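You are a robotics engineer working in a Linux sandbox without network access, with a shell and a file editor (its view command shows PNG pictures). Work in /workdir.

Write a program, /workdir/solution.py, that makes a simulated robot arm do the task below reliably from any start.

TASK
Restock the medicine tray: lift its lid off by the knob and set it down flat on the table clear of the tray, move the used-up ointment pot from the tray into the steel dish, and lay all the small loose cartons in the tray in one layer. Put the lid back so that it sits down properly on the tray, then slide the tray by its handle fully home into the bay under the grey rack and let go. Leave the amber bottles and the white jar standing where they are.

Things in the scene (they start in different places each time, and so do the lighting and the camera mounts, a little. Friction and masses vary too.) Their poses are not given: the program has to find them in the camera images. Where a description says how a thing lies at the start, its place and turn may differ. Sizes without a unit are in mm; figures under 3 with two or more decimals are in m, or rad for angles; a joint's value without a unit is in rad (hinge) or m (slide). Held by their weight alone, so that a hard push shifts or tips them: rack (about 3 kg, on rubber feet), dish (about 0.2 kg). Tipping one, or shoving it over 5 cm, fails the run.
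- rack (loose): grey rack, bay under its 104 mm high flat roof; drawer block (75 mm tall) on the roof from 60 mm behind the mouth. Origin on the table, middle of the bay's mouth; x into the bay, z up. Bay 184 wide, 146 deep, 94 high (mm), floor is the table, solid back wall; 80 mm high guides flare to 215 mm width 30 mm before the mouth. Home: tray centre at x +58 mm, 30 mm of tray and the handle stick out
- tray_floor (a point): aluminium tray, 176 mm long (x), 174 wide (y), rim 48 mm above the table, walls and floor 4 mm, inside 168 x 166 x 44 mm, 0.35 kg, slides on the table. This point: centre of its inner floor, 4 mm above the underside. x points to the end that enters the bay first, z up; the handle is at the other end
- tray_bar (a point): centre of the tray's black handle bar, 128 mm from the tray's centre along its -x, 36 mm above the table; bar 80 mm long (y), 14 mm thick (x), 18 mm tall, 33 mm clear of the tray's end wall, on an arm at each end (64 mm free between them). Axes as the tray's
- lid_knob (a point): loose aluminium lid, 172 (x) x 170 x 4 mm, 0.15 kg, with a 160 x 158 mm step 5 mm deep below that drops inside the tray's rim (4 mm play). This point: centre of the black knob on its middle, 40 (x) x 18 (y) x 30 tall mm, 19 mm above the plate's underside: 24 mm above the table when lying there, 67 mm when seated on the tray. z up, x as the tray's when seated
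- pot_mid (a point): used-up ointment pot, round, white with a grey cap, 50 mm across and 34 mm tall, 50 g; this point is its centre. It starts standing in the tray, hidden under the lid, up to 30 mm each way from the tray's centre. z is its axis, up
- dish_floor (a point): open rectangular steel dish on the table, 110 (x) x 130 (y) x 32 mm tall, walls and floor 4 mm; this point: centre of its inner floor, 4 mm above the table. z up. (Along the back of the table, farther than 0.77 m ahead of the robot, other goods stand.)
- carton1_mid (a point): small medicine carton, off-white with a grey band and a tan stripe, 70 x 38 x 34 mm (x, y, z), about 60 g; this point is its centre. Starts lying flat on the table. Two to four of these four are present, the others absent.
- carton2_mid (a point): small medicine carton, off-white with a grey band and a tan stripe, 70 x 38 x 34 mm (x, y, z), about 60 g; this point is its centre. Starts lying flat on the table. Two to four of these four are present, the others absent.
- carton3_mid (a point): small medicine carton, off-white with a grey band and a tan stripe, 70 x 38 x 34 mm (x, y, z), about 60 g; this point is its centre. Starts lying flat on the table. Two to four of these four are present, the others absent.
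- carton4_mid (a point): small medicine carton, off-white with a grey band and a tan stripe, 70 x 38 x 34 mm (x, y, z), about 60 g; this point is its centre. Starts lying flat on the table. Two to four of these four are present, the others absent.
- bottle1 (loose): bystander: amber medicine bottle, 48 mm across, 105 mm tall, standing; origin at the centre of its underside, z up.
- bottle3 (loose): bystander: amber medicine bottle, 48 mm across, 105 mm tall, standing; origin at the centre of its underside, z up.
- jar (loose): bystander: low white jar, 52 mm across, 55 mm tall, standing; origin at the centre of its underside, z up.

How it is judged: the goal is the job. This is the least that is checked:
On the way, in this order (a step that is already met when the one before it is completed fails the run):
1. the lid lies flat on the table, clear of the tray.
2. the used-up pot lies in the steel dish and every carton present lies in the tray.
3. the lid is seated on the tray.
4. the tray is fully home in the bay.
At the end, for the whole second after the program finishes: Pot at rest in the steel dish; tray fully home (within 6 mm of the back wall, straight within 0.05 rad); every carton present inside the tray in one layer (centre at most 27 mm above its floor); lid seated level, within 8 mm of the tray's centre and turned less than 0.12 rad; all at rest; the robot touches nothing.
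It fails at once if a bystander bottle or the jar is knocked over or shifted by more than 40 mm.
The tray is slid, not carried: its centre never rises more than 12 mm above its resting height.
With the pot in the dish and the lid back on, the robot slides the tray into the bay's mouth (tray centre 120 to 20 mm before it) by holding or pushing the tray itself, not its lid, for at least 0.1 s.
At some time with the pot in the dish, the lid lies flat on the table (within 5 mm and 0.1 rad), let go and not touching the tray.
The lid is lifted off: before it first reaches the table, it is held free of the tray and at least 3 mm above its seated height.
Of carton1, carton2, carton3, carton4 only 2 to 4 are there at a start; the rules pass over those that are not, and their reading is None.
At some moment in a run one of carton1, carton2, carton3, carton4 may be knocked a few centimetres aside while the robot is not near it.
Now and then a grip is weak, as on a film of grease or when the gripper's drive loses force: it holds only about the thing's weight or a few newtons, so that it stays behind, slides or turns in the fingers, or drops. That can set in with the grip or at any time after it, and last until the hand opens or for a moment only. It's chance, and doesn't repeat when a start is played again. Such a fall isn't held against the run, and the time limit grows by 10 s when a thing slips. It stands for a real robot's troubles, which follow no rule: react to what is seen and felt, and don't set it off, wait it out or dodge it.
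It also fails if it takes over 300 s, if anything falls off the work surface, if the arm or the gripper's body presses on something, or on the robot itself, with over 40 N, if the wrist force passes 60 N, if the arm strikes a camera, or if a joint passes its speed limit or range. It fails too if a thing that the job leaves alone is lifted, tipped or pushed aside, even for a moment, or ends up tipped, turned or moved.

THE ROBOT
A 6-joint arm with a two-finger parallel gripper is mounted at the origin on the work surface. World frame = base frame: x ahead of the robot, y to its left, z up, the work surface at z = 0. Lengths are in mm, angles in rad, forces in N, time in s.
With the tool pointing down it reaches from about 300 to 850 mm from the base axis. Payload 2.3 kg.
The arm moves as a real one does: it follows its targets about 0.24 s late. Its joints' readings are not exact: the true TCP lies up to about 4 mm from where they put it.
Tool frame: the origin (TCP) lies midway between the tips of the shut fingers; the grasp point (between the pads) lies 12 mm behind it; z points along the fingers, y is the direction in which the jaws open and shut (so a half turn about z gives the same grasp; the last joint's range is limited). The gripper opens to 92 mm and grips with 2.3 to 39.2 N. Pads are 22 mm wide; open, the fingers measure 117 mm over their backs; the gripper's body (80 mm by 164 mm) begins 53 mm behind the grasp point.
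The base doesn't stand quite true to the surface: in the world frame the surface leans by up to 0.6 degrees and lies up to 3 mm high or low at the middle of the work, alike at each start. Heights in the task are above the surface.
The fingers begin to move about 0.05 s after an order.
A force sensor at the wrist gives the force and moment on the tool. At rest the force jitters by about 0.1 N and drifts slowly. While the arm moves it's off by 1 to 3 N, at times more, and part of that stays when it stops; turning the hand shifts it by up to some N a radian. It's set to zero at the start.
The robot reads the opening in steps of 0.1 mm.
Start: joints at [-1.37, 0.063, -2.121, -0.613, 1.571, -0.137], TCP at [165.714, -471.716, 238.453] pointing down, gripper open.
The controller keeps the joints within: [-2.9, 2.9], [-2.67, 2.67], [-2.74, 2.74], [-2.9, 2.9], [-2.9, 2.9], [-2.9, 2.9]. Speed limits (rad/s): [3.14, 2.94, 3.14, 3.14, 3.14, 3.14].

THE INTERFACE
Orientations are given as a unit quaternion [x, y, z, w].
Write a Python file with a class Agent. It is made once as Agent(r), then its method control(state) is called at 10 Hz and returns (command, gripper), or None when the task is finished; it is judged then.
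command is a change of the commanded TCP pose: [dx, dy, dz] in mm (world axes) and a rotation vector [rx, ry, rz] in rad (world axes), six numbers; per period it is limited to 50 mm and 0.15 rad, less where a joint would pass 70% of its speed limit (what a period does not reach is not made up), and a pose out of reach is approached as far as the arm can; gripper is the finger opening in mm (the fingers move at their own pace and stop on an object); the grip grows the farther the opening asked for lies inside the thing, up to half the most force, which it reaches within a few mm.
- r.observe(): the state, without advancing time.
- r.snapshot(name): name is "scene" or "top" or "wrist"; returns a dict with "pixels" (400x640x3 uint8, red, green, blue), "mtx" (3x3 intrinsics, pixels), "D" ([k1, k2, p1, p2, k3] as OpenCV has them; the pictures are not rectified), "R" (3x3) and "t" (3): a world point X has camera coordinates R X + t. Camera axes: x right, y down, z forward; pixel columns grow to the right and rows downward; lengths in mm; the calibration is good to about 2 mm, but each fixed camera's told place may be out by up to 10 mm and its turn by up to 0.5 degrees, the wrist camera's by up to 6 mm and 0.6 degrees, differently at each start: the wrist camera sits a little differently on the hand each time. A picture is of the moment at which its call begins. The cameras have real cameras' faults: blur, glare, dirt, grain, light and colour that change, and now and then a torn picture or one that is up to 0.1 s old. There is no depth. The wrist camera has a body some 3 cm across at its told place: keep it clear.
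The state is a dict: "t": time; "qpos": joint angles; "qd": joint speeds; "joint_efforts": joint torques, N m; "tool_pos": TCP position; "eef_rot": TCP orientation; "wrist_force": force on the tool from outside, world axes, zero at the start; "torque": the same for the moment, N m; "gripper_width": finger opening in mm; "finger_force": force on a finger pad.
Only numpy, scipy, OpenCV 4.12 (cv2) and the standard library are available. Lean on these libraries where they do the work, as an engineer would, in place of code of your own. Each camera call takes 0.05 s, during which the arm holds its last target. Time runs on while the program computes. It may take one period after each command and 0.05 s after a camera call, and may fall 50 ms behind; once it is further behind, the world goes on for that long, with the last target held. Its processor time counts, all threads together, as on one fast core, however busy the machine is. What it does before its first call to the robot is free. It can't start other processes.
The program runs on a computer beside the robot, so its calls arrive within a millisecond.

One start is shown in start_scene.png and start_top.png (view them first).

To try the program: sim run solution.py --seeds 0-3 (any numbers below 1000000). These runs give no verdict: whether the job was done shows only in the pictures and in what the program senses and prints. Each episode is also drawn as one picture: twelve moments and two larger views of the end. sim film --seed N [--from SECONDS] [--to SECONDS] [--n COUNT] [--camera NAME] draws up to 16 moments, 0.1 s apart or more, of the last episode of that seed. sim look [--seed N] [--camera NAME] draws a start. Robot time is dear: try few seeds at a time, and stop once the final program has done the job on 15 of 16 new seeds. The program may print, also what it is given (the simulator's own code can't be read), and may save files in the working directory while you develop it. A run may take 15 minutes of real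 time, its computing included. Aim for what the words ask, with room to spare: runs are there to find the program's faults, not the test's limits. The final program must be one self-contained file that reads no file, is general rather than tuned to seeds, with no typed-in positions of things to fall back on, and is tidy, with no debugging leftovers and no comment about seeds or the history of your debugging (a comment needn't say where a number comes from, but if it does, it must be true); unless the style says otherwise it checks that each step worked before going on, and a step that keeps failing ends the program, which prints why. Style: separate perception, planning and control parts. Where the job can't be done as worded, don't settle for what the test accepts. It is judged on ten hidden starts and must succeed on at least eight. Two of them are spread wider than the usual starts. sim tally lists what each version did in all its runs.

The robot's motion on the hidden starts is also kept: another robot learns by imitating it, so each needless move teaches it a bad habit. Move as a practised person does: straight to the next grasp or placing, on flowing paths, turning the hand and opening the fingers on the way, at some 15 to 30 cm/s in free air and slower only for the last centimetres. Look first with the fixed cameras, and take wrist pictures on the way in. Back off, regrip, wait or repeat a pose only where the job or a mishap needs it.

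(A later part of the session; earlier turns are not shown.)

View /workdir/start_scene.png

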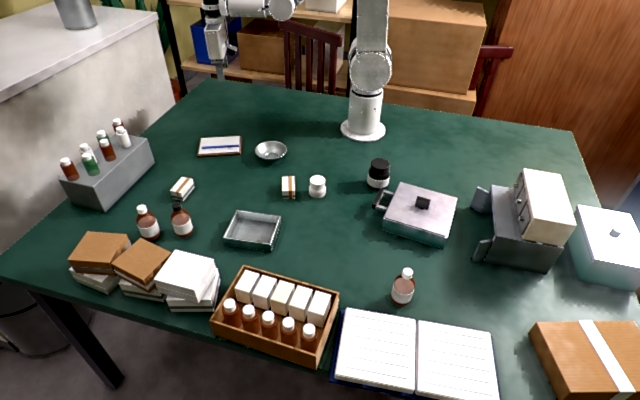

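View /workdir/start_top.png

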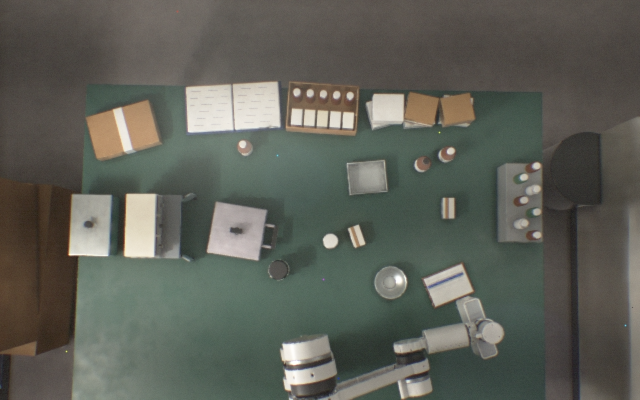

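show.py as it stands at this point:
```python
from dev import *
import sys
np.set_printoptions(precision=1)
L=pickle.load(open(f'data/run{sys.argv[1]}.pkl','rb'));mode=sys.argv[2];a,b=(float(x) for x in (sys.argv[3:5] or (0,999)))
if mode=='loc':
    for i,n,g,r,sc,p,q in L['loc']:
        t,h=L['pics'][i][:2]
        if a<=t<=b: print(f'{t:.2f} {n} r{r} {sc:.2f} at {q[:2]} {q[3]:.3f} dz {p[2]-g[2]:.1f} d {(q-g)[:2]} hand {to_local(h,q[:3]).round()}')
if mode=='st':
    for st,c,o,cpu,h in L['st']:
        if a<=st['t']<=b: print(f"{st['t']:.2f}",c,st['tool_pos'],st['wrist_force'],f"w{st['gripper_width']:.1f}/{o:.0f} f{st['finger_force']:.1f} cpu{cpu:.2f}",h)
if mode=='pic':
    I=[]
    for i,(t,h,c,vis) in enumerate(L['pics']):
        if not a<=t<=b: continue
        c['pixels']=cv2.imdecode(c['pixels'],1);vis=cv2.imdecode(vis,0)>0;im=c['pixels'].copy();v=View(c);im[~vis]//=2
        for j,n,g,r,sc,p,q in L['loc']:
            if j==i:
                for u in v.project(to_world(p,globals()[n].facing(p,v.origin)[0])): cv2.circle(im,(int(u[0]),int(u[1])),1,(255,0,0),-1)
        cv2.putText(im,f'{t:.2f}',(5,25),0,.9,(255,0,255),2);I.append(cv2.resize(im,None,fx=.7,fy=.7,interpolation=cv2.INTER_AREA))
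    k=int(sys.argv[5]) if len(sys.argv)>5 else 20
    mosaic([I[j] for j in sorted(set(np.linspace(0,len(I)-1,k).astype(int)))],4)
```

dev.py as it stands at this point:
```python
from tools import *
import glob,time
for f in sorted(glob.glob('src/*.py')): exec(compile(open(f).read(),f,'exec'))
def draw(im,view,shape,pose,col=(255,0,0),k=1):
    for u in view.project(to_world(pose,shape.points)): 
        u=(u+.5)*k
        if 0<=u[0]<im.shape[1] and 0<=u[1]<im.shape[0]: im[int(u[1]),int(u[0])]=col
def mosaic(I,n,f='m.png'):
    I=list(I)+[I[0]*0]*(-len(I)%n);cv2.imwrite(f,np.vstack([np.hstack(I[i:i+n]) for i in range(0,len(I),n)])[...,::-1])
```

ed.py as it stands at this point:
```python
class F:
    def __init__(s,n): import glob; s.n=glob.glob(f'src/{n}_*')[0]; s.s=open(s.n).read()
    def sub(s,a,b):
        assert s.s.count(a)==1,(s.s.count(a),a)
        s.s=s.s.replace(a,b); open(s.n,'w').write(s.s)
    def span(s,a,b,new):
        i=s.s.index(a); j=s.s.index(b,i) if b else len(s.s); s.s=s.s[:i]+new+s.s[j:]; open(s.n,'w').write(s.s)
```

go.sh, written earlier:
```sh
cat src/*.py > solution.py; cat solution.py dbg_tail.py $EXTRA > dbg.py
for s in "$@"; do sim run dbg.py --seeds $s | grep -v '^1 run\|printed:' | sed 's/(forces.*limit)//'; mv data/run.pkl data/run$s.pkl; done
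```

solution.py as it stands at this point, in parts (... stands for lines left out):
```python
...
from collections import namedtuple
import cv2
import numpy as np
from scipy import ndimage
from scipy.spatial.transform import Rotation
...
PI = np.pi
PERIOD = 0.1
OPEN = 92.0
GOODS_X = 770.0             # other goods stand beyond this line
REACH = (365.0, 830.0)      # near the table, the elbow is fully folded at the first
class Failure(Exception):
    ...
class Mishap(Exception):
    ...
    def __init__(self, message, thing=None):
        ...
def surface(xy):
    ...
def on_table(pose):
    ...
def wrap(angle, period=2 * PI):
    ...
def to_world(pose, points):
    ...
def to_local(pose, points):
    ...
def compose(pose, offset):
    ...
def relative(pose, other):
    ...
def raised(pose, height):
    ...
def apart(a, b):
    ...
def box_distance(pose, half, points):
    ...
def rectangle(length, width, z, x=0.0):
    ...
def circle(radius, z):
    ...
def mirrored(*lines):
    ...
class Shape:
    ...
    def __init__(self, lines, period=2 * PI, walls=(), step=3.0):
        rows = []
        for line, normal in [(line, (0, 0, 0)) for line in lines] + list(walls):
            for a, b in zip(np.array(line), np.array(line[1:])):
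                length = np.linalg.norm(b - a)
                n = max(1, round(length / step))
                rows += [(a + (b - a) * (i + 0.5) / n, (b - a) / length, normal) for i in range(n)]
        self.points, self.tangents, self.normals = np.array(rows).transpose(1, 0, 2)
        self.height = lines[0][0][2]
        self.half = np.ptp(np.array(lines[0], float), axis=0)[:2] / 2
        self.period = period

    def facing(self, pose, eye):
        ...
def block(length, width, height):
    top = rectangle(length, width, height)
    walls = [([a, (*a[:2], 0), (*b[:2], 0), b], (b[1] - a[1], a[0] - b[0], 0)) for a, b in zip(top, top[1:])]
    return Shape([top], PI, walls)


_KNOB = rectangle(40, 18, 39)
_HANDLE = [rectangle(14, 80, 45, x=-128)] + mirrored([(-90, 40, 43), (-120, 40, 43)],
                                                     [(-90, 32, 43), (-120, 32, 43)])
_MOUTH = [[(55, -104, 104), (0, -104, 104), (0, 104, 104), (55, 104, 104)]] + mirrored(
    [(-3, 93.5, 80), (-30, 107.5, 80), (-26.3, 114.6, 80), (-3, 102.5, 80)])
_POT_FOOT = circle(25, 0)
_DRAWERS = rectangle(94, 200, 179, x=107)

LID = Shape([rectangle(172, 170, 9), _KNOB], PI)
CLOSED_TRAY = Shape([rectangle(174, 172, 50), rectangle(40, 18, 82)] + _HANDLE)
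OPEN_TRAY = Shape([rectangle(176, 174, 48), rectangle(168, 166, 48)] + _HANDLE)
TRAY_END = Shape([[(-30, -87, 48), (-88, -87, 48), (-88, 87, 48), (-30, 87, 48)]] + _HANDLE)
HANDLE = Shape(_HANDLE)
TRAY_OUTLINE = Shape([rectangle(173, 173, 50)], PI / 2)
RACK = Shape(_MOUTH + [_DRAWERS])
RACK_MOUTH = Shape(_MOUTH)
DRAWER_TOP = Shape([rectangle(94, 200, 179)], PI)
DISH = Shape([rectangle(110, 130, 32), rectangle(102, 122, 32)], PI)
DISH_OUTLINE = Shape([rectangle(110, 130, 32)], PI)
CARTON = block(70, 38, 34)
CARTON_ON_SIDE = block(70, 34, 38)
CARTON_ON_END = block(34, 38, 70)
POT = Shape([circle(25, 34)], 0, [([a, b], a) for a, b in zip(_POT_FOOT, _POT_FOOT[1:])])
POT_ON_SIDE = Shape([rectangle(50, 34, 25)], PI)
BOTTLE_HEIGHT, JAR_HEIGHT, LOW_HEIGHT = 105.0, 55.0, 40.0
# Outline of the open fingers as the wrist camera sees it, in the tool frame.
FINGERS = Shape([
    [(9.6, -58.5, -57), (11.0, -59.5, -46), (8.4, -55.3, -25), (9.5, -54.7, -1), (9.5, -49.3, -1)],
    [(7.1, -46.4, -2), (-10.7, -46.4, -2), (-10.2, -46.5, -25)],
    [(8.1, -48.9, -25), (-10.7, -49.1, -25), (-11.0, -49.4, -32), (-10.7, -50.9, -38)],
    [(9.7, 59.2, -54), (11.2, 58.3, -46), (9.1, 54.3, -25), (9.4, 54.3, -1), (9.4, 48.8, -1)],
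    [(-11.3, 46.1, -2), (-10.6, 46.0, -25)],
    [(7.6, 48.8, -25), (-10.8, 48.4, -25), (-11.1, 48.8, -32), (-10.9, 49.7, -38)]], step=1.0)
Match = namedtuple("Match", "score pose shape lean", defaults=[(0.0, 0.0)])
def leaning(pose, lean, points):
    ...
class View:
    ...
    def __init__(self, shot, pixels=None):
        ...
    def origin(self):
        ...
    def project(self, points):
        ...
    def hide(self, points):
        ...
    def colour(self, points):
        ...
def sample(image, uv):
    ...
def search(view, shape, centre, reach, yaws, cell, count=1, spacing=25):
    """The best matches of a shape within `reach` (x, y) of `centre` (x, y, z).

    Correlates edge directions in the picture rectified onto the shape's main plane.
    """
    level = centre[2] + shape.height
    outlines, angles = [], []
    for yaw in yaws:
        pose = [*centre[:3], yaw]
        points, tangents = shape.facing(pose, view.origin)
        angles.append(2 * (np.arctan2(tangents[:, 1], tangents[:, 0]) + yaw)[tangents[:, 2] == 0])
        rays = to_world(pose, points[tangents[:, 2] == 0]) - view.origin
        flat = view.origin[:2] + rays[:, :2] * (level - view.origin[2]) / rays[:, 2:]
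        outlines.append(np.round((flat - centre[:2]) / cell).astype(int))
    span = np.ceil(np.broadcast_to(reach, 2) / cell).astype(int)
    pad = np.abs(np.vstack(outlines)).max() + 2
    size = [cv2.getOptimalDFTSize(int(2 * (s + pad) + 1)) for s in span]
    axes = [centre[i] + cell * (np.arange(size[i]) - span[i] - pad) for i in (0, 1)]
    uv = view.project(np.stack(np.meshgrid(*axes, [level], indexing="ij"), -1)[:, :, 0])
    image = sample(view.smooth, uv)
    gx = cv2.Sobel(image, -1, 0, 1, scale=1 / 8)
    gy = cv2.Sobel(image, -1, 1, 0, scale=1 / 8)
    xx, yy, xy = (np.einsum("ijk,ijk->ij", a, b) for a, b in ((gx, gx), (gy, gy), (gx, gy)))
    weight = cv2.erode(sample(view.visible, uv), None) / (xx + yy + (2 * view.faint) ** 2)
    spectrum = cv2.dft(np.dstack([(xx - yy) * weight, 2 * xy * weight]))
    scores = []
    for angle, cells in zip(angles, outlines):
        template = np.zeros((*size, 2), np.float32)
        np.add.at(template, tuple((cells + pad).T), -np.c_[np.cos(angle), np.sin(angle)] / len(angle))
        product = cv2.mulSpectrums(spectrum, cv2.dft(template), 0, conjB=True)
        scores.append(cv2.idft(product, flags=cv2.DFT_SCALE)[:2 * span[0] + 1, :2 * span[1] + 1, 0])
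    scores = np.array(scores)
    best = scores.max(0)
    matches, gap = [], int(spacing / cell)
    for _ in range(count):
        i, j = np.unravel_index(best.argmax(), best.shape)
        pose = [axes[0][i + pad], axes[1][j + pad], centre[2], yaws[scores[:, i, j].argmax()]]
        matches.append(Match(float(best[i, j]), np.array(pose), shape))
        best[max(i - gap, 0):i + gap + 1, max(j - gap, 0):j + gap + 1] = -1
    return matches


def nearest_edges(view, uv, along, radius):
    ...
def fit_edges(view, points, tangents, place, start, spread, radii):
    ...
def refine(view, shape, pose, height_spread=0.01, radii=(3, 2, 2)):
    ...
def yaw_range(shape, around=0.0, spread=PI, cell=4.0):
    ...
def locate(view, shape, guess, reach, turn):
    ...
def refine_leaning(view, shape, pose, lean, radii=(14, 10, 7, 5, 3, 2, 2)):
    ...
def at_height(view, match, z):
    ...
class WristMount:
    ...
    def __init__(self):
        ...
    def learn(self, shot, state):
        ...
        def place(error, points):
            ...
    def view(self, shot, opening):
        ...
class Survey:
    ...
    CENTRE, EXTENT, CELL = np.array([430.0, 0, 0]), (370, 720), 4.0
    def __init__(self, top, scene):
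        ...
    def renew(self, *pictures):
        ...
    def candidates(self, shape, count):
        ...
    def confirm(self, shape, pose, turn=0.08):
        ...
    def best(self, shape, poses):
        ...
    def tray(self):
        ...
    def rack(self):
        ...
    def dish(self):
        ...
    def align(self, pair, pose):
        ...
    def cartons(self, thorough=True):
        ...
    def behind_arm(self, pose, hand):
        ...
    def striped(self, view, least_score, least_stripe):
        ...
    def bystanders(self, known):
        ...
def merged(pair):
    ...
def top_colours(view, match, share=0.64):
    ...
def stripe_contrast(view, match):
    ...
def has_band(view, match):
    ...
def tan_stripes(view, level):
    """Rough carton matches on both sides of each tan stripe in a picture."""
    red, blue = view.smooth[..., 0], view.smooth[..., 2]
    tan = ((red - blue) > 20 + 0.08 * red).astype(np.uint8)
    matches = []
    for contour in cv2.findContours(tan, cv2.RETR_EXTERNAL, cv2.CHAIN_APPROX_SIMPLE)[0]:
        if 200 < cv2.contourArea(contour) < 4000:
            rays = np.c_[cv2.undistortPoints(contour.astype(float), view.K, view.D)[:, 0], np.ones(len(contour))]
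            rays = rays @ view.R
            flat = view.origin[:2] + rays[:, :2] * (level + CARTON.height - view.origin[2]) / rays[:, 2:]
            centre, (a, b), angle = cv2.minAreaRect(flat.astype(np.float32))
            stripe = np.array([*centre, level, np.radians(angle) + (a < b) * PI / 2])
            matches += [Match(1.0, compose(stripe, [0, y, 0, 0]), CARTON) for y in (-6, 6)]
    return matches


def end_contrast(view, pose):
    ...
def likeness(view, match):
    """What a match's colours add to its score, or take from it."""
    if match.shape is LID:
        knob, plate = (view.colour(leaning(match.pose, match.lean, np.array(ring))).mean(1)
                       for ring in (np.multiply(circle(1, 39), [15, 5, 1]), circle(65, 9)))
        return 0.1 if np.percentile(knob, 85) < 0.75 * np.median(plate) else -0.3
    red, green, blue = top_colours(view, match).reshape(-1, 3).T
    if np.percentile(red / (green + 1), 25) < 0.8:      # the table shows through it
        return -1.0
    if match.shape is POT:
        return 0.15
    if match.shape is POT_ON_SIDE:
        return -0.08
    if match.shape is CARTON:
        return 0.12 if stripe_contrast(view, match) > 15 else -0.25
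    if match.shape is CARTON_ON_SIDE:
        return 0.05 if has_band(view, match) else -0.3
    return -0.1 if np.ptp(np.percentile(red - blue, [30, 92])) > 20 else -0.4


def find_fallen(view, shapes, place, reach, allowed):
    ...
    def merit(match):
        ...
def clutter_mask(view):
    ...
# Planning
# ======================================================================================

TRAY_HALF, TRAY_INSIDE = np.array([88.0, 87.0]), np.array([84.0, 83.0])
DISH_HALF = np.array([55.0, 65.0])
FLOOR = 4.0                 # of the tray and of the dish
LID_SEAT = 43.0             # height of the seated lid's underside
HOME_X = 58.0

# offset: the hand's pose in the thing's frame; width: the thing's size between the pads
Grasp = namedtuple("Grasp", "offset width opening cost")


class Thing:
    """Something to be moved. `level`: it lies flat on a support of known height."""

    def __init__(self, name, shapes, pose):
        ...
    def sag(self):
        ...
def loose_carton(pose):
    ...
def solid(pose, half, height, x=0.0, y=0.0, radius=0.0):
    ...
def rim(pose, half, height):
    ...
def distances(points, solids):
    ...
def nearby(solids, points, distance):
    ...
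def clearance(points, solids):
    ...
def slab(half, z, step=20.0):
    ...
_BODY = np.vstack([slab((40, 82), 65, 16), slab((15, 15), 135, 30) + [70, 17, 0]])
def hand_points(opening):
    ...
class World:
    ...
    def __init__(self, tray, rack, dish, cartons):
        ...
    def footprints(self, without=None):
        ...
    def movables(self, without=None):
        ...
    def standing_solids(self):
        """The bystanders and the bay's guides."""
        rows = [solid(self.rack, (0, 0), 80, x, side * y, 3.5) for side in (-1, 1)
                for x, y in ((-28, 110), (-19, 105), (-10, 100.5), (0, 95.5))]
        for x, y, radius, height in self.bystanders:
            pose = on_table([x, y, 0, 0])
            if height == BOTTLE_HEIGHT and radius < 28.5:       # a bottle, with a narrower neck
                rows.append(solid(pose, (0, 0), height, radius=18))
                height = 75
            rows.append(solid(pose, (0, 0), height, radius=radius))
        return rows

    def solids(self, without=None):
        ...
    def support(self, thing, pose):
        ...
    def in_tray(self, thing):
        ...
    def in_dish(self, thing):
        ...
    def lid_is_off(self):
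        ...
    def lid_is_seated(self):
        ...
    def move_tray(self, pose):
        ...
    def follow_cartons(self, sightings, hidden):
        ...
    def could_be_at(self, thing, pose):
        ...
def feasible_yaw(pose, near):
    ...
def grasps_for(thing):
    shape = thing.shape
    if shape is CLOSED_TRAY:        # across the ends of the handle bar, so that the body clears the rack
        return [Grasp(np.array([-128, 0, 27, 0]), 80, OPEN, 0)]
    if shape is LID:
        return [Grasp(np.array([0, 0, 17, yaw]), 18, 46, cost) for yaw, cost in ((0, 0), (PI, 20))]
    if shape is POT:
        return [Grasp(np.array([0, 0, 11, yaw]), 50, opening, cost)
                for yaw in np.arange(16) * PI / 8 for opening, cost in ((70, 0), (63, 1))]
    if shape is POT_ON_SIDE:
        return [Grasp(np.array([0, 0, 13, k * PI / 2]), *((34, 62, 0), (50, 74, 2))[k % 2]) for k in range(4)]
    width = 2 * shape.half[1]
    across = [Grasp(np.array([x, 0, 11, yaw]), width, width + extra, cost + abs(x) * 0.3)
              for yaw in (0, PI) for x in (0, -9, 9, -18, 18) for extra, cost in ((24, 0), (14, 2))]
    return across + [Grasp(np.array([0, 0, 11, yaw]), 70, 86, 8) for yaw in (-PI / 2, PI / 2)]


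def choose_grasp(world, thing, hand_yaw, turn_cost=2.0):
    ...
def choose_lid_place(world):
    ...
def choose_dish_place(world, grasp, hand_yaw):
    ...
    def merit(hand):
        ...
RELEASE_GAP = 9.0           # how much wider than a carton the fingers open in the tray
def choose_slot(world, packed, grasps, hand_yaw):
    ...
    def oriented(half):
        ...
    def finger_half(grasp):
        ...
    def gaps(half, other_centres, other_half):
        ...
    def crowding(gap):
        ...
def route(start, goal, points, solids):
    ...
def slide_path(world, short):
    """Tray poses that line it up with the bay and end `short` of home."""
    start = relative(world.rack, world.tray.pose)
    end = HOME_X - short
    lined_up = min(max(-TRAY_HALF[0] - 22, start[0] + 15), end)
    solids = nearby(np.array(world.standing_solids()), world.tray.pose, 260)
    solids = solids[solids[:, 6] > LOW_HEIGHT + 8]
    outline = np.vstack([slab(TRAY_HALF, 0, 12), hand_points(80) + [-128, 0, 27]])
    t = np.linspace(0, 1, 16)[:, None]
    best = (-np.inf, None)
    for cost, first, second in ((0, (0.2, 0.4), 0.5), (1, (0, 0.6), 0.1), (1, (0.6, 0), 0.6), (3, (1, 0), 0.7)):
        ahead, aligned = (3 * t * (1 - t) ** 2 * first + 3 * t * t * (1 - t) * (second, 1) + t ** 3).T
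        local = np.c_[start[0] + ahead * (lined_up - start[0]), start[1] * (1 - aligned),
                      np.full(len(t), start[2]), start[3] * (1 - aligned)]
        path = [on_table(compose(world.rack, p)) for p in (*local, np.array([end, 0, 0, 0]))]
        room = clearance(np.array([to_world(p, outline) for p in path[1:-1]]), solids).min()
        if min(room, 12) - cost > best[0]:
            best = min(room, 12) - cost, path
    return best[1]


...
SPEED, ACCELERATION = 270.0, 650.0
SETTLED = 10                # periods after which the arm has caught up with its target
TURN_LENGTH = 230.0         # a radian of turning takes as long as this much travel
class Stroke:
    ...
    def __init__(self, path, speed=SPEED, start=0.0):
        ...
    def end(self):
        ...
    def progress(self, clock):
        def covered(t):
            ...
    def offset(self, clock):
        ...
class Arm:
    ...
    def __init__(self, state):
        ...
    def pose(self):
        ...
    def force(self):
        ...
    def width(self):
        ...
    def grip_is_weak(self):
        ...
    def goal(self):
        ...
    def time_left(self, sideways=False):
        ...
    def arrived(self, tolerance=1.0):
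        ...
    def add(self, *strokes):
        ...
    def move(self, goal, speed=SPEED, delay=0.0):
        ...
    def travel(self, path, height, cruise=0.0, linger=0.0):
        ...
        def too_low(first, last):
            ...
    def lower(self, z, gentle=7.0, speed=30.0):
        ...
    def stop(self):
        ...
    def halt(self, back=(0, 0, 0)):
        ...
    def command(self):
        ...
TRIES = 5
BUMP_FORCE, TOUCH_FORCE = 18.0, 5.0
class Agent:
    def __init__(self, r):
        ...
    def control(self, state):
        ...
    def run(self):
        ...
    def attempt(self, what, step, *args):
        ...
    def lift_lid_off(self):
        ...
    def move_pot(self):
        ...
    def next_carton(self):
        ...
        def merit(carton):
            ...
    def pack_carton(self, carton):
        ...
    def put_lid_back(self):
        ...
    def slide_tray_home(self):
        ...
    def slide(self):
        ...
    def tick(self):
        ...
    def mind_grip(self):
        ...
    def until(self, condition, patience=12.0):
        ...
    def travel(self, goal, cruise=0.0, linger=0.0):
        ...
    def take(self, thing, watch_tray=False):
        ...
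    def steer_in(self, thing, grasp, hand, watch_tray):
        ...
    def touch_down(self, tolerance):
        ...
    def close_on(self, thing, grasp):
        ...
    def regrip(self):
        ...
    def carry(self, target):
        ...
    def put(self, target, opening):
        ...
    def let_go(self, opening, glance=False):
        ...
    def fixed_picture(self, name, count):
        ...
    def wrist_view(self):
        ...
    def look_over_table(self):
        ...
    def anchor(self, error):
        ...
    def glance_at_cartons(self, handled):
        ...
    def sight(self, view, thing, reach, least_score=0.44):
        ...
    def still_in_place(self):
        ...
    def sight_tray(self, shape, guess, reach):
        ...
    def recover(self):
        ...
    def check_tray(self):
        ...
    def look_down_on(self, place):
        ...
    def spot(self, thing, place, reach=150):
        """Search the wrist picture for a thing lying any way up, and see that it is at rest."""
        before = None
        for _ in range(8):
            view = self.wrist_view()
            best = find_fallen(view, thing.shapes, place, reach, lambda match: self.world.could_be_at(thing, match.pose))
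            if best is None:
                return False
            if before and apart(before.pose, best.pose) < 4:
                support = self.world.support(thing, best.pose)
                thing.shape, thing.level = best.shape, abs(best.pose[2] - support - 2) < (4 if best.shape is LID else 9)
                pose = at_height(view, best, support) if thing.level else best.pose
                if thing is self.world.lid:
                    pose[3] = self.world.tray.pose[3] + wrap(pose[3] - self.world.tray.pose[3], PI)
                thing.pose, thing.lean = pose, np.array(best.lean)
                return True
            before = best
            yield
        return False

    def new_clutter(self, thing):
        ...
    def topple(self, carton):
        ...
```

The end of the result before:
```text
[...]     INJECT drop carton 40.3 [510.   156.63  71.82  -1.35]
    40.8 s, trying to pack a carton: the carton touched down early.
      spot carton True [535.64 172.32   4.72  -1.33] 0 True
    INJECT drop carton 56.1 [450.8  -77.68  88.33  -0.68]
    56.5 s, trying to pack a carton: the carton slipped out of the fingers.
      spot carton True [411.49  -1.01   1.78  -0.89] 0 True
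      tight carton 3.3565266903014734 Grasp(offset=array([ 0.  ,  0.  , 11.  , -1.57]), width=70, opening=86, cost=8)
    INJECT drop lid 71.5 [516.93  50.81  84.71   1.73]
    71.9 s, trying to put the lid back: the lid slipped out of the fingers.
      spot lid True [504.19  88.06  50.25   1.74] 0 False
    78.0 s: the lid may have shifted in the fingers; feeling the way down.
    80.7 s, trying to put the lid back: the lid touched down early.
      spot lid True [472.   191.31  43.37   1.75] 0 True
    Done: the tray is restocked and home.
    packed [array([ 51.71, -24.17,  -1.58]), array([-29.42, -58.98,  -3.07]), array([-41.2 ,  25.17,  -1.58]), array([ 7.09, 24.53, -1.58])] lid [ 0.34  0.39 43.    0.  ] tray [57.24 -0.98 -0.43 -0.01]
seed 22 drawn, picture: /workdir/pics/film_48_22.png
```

```bash
cd /workdir; python3 show.py 10 st 23 25.8 | cut -c1-130; python3 - <<'E'
from dev import *
log,p=pickle.load(open('data/sv11.pkl','rb'));W=WristMount()
for st,c in p[:3]:W.learn(c,st)
v=W.view(p[6][1],92)
def hit(u,z):
    n=cv2.undistortPoints(np.array([[u]],float),v.K,v.D)[0,0];r=np.r_[n,1]@v.R;return v.origin+r*(z-v.origin[2])/r[2]
for z in(75,85,95,105):print(z,hit((59,201),z),np.linalg.norm(hit((24,200),z)-hit((94,202),z)))
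print('base',[hit(u,0) for u in((141,186),(132,163),(134,207))],v.origin)
d=load(11);S=Survey(*[View(d[n][0],med(d[n])) for n in('top','scene')]);pr=S.tray();S.align(pr,np.array([497.5,186,0,1.31]))
m=search(S.views[0],Shape([circle(31,80)],0),np.array([250,190,0]),50,[0],1.5)[0];print(m.pose)
E
```

View /workdir/pics/film_48_22.png

```text
23.06 [ 578.  -367.3   16.3    0.3] [ 577.1 -366.5   18.4] [ 0.6 -1.   0.2] w62.0/24 f0.0 cpu0.00 None
23.16 [ 578.  -367.3   16.3    0.3] [ 578.  -367.3   18.2] [ 0.4 -1.1  0.1] w59.2/24 f0.0 cpu0.06 None
23.31 [ 578.  -367.3   16.3    0.3] [ 578.4 -367.8   18.1] [ 0.5 -1.1 -0. ] w41.5/24 f0.0 cpu0.00 None
23.41 [ 578.  -367.3   16.3    0.3] [ 578.5 -367.9   17.9] [-0.5 -0.6  3.1] w37.9/24 f19.6 cpu0.00 None
23.51 [ 578.  -367.3   17.5    0.3] [ 578.7 -368.    17.9] [-0.6 -0.3  4.7] w37.9/24 f19.6 cpu0.03 carton
23.61 [ 578.  -367.3   17.5    0.3] [ 578.5 -367.9   17.4] [ 0.8 -1.2  0.7] w37.9/62 f7.6 cpu0.00 None
23.71 [ 578.  -367.3   17.5    0.3] [ 578.5 -367.8   17.2] [ 0.6 -0.8  0.1] w40.8/62 f0.0 cpu0.00 None
23.81 [ 578.7 -368.    17.9    0.3] [ 578.3 -367.7   17. ] [ 0.5 -0.9 -0.3] w52.2/62 f0.0 cpu0.00 None
23.91 [ 578.7 -368.    17.9    0.3] [ 578.2 -367.6   17. ] [ 0.6 -0.9 -0.1] w60.6/24 f0.0 cpu0.00 None
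24.01 [ 578.7 -368.    17.9    0.3] [ 578.1 -367.5   17.1] [ 0.3 -0.9 -0. ] w59.0/24 f0.0 cpu0.06 None
24.16 [ 578.7 -368.    17.9    0.3] [ 578.1 -367.5   17.2] [ 0.4 -0.9  0.1] w41.5/24 f0.0 cpu0.00 None
24.26 [ 578.7 -368.    17.9    0.3] [ 578.3 -367.8   17.6] [ 0.7 -1.  -0.3] w37.9/24 f19.5 cpu0.00 None
24.36 [ 578.7 -368.    19.2    0.3] [ 578.4 -368.    17.7] [ 0.5 -0.9 -0.7] w37.9/24 f19.5 cpu0.01 carton
24.46 [ 578.7 -368.    19.2    0.3] [ 578.5 -368.    17.8] [ 0.4 -0.9  0.1] w38.1/62 f2.2 cpu0.00 None
24.56 [ 578.7 -368.    19.2    0.3] [ 578.6 -368.2   18.3] [ 0.5 -0.9  0.1] w40.8/62 f0.0 cpu0.00 None
24.66 [ 578.4 -368.    17.7    0.3] [ 578.8 -368.3   19.1] [ 0.8 -0.9  0.2] w52.2/62 f0.0 cpu0.00 None
24.76 [ 578.4 -368.    17.7    0.3] [ 578.9 -368.3   19.5] [ 0.3 -0.8  0.3] w60.6/24 f0.0 cpu0.00 None
24.86 [ 578.4 -368.    17.7    0.3] [ 578.9 -368.3   19.5] [ 0.4 -0.9  0.1] w59.0/24 f0.0 cpu0.06 None
25.01 [ 578.4 -368.    17.7    0.3] [ 578.7 -368.2   18.9] [ 0.2 -0.8  0.2] w41.5/24 f0.0 cpu0.00 None
25.11 [ 578.4 -368.    17.7    0.3] [ 578.9 -368.3   18.8] [-0.3 -0.4  2.6] w37.9/24 f19.6 cpu0.00 None
25.21 [ 578.4 -368.    18.9    0.3] [ 578.9 -368.4   18.8] [-0.3 -0.2  3.6] w37.9/24 f19.6 cpu0.01 carton
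25.31 [ 578.4 -368.    26.9    0.3] [ 578.8 -368.4   18.5] [ 0.8 -1.1  1.4] w37.9/24 f17.9 cpu0.00 carton
25.41 [ 578.4 -368.    44.5    0.3] [ 578.8 -368.4   18.5] [ 0.7 -1.   0.6] w37.9/24 f17.8 cpu0.00 carton
25.51 [ 578.4 -368.    69.6    0.3] [ 578.1 -367.9   19.5] [ 0.1 -1.3 -0.8] w37.9/24 f17.8 cpu0.00 carton
25.61 [ 578.4 -368.    96.5    0.3] [ 577.4 -367.3   26.8] [ 0.6 -1.1 -1.7] w37.9/24 f17.8 cpu0.00 carton
25.71 [ 578.4 -367.9  120.3    0.3] [ 577.8 -367.7   43.5] [-1.6 -1.8 -0.7] w37.9/24 f17.8 cpu0.00 carton
75 [253.023 192.308  75.   ] 61.24017436467474
85 [260.62  195.022  85.   ] 59.19987121911589
95 [268.218 197.736  95.   ] 57.15956807355703
105 [275.816 200.45  105.   ] 55.11926492799815
base [array([288.35, 188.61,   0.  ]), array([281.968, 213.525,   0.   ]), array([277.585, 165.137,   0.   ])] [481.068 273.766 375.152]
[259. 187.   0.   0.]
```

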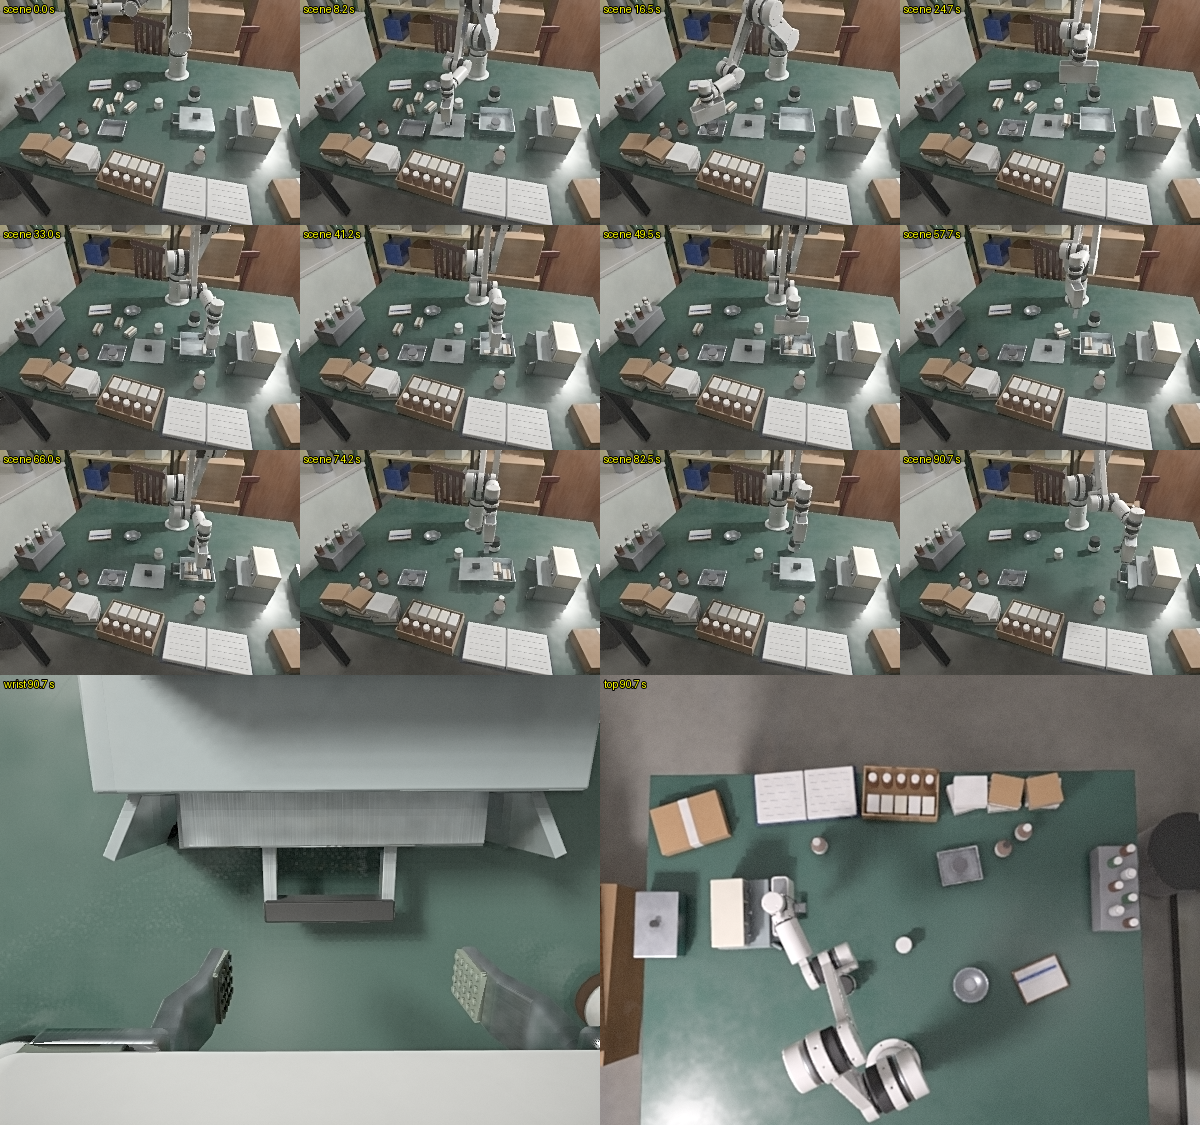

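```bash
cd /workdir; python3 - <<'E'
from ed import F
f=F('c');f.sub('height = 75','height = 82');f.sub('np.array([-128, 0, 27, 0])','np.r_[HANDLE_GRIP, 0]');f.sub('[-128, 0, 27]','HANDLE_GRIP');f.sub('HOME_X = 58.0\n','HOME_X = 58.0\nHANDLE_GRIP = np.array([-128.0, 0.0, 28.0])\n')
E
cat > f2.py <<'E'
_R=[None]
def fault(s,c):
    if _R[0] is not None: c=([*c[0][:3],*_R[0]],c[1])
    return c
def stand(s,t,h):
    a=s.arm;b=np.arctan2(480,200)
    yield from s.take(t,watch_tray=t is s.world.pot)
    hand=np.array([200,480,surface((200,480))+s.grasp.offset[2],b]);w=s.grasp.width
    yield from s.put(compose(hand,relative(s.grasp.offset,np.zeros(4))),w+20)
    def tilt(x):
        n=int(abs(x)/.06);_R[0]=np.array([-np.sin(b),np.cos(b),0])*x/n
        for i in range(n): a.idle=20; yield
        _R[0]=None
        for i in range(5): yield
    def up(d):
        a.move(raised(a.goal,d),80);yield from s.until(lambda:not a.strokes)
        for i in range(5): yield
    yield from up(6);yield from tilt(.785);a.opening=w-10
    for i in range(6): yield
    yield from up(50);yield from tilt(-1.57);yield from up(h-50+2);a.opening=w+20
    for i in range(4): yield
    yield from up(80);yield from tilt(.785);s.lost=t
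def run(s):
    s.look_over_table()
    yield from s.attempt("lid", s.lift_lid_off)
    yield from stand(s,s.world.pot,8)
    yield from s.attempt("pot", s.move_pot)
    c=s.next_carton()
    c.pose=c.pose+[30,-30,0,.6]
    yield from stand(s,c,18)
    yield from s.attempt("c", s.pack_carton,c)
Agent.run=run
E
EXTRA=f2.py sh go.sh 1; python3 show.py 1 pic 24 99 16
```

View /workdir/m.png

```text
seed 1: stopped at 23.97 s: the arm or the gripper's body pressed on something with over 40 N (arm forearm on table_c0) (23.97 s, 0.52 s of it while the program computed)
  peaks : {'wrist_N': 5.98, 'joint_speed': 0.45}
seed 1 drawn, picture: /workdir/pics/film_49_1.png
mv: cannot stat 'data/run.pkl': No such file or directory
```

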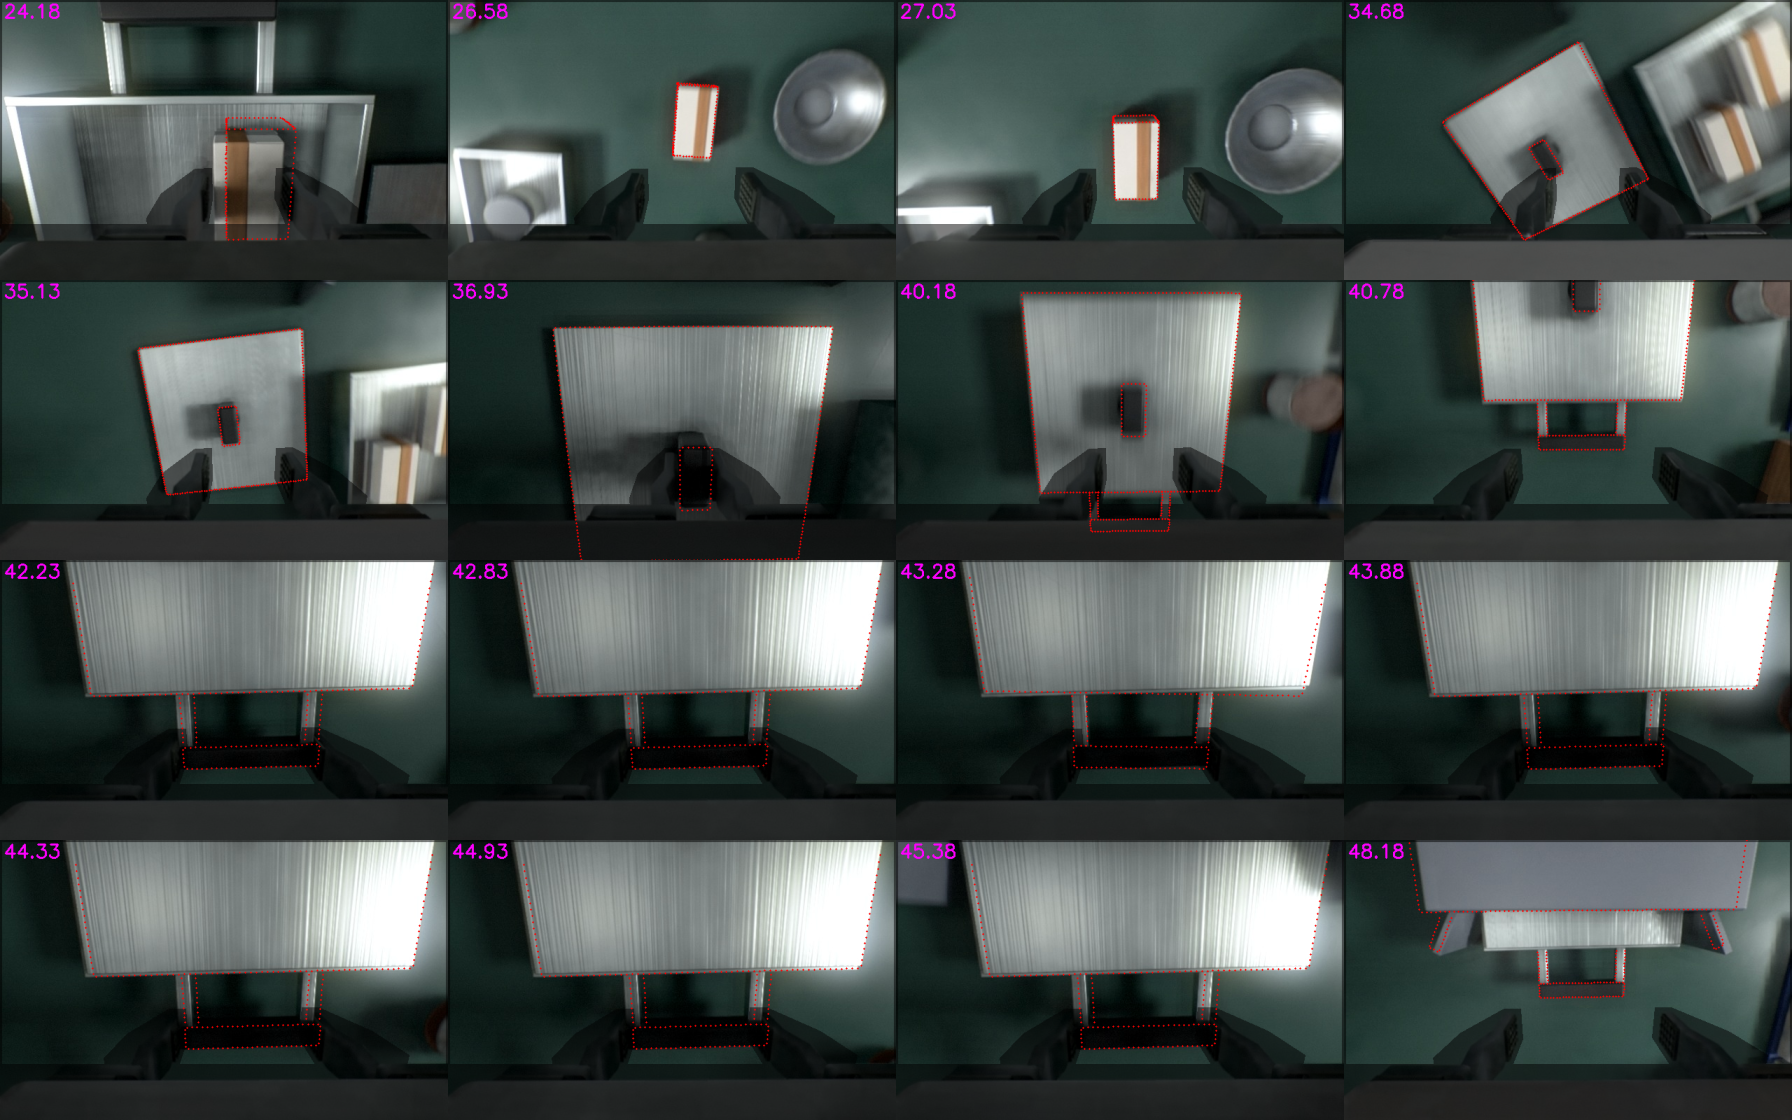

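```bash
cd /workdir; sed -i 's/offset\[2\],b\])/offset[2],b+PI\/2])/; s/\[-np.sin(b),np.cos(b),0\]/[np.cos(b),np.sin(b),0]/; s/480,200/480,120/; s/200,480/120,480/g' f2.py; EXTRA=f2.py sh go.sh 1; python3 show.py 1 pic 24 99 16
```

View /workdir/m.png

```text
seed 1: ran (59.82 s, 4.32 s of it while the program computed)
  peaks : {'wrist_N': 9.71, 'joint_speed': 0.35}
      spot pot True [121.09 479.32  21.39   1.28] 1 False
    34.5 s, trying to pot: the fingers did not close properly on the pot.
      spot pot True [120.68 477.19  20.31   1.24] 1 False
    40.4 s, trying to pot: the fingers did not close properly on the pot.
      spot pot True [119.92 476.47  21.74   1.23] 1 False
    MOVED False [ 508.69 -288.15    4.3    -0.92] [ 476.99 -235.75    3.89   -0.96]
    46.4 s, trying to pot: the fingers did not close properly on the pot.
      spot pot True [121.67 481.52  20.52   1.28] 1 False
    52.5 s, trying to pot: the fingers did not close properly on the pot.
      spot pot True [121.09 480.85  20.15   1.23] 1 False
    58.5 s, trying to pot: the fingers did not close properly on the pot.
    Stopped: could not pot in 5 tries.
    packed [] lid [ 43.3  204.08  -0.83   0.02] tray [-193.03   -3.22    1.63   -0.04]
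seed 1 drawn, picture: /workdir/pics/film_50_1.png
```

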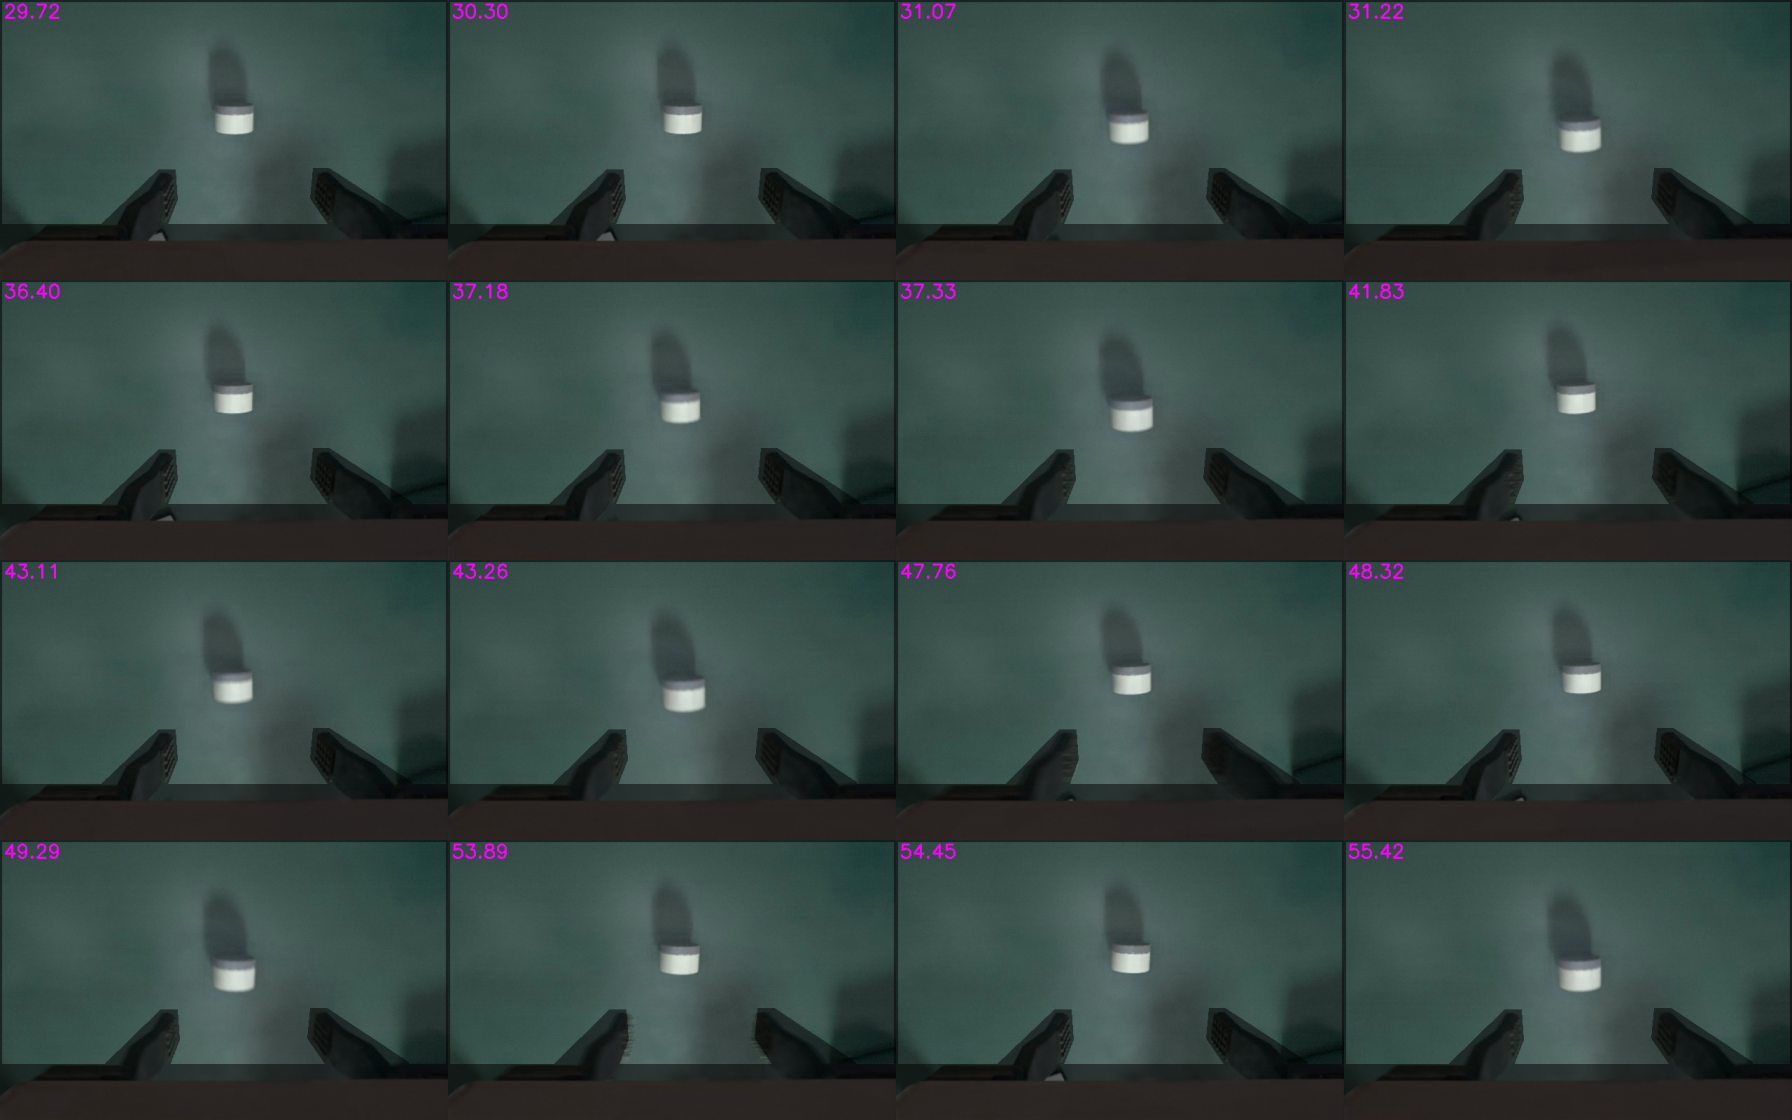

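```bash
cd /workdir; python3 - <<'E'
from ed import F
f=F('b')
f.sub('POT_ON_SIDE = Shape([rectangle(50, 34, 25)], PI)','POT_ON_SIDE = Shape([_POT_END + [(-x, -y, z) for x, y, z in _POT_END] + _POT_END[:1]], PI)')
f.sub('_POT_FOOT = circle(25, 0)\n','_POT_FOOT = circle(25, 0)\n_POT_END = [(x, 17, 25 + z) for x, z, _ in _POT_FOOT[:25]]\n')
f.span('        angles.append(2 *','        flat = view.origin','''        lying = np.abs(tangents[:, 2]) < 0.9
        angles.append(2 * (np.arctan2(tangents[lying, 1], tangents[lying, 0]) + yaw))
        rays = to_world(pose, points[lying]) - view.origin
''')
f.sub('        self.height = lines[0][0][2]\n','        self.height = max(z for _, _, z in lines[0])\n')
f.sub('        return -0.08\n','        return -0.05\n')
f=F('e')
f.sub('''                thing.shape, thing.level = best.shape, abs(best.pose[2] - support - 2) < (4 if best.shape is LID else 9)
''','''                tolerance = dict(lid=4, carton=9, pot=16)[thing.name]
                thing.shape, thing.level = best.shape, best.pose[2] - 2 < support + tolerance
''')
E
EXTRA=f2.py sh go.sh 1; python3 show.py 1 pic 29 199 16
```

View /workdir/m.png

```text
seed 1: ran (90.81 s, 5.51 s of it while the program computed)
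  peaks : {'wrist_N': 6.8, 'joint_speed': 0.37}
    12.5 s: the grip on the pot is failing; gripping it again.
      spot pot True [121.98 481.28  -2.97   1.33] 1 True
      spot carton True [127.21 478.51  -2.94  -0.28] 2 True
      spot carton True [128.22 519.88  -3.28  -0.23] 2 True
    67.5 s, trying to c: it still stands on its end.
      spot carton True [128.21 519.99  -3.28  -0.23] 2 True
      spot carton True [136.86 558.89  -3.57  -0.24] 2 True
    73.0 s, trying to c: it still stands on its end.
      spot carton True [136.87 559.    -3.57  -0.24] 2 True
      spot carton True [126.22 515.08  -3.24  -0.25] 2 True
    78.6 s, trying to c: it still stands on its end.
      spot carton True [126.21 514.93  -3.24  -0.26] 2 True
      spot carton True [135.86 553.57  -3.53  -0.26] 2 True
    83.8 s, trying to c: it still stands on its end.
      spot carton True [135.86 553.67  -3.53  -0.26] 2 True
      spot carton True [124.02 510.    -3.2   -0.28] 2 True
    89.2 s, trying to c: it still stands on its end.
    Stopped: could not c in 5 tries.
    packed [] lid [ 42.53 204.18  -0.83   0.02] tray [-193.03   -3.22    1.63   -0.04]
seed 1 drawn, picture: /workdir/pics/film_51_1.png
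```

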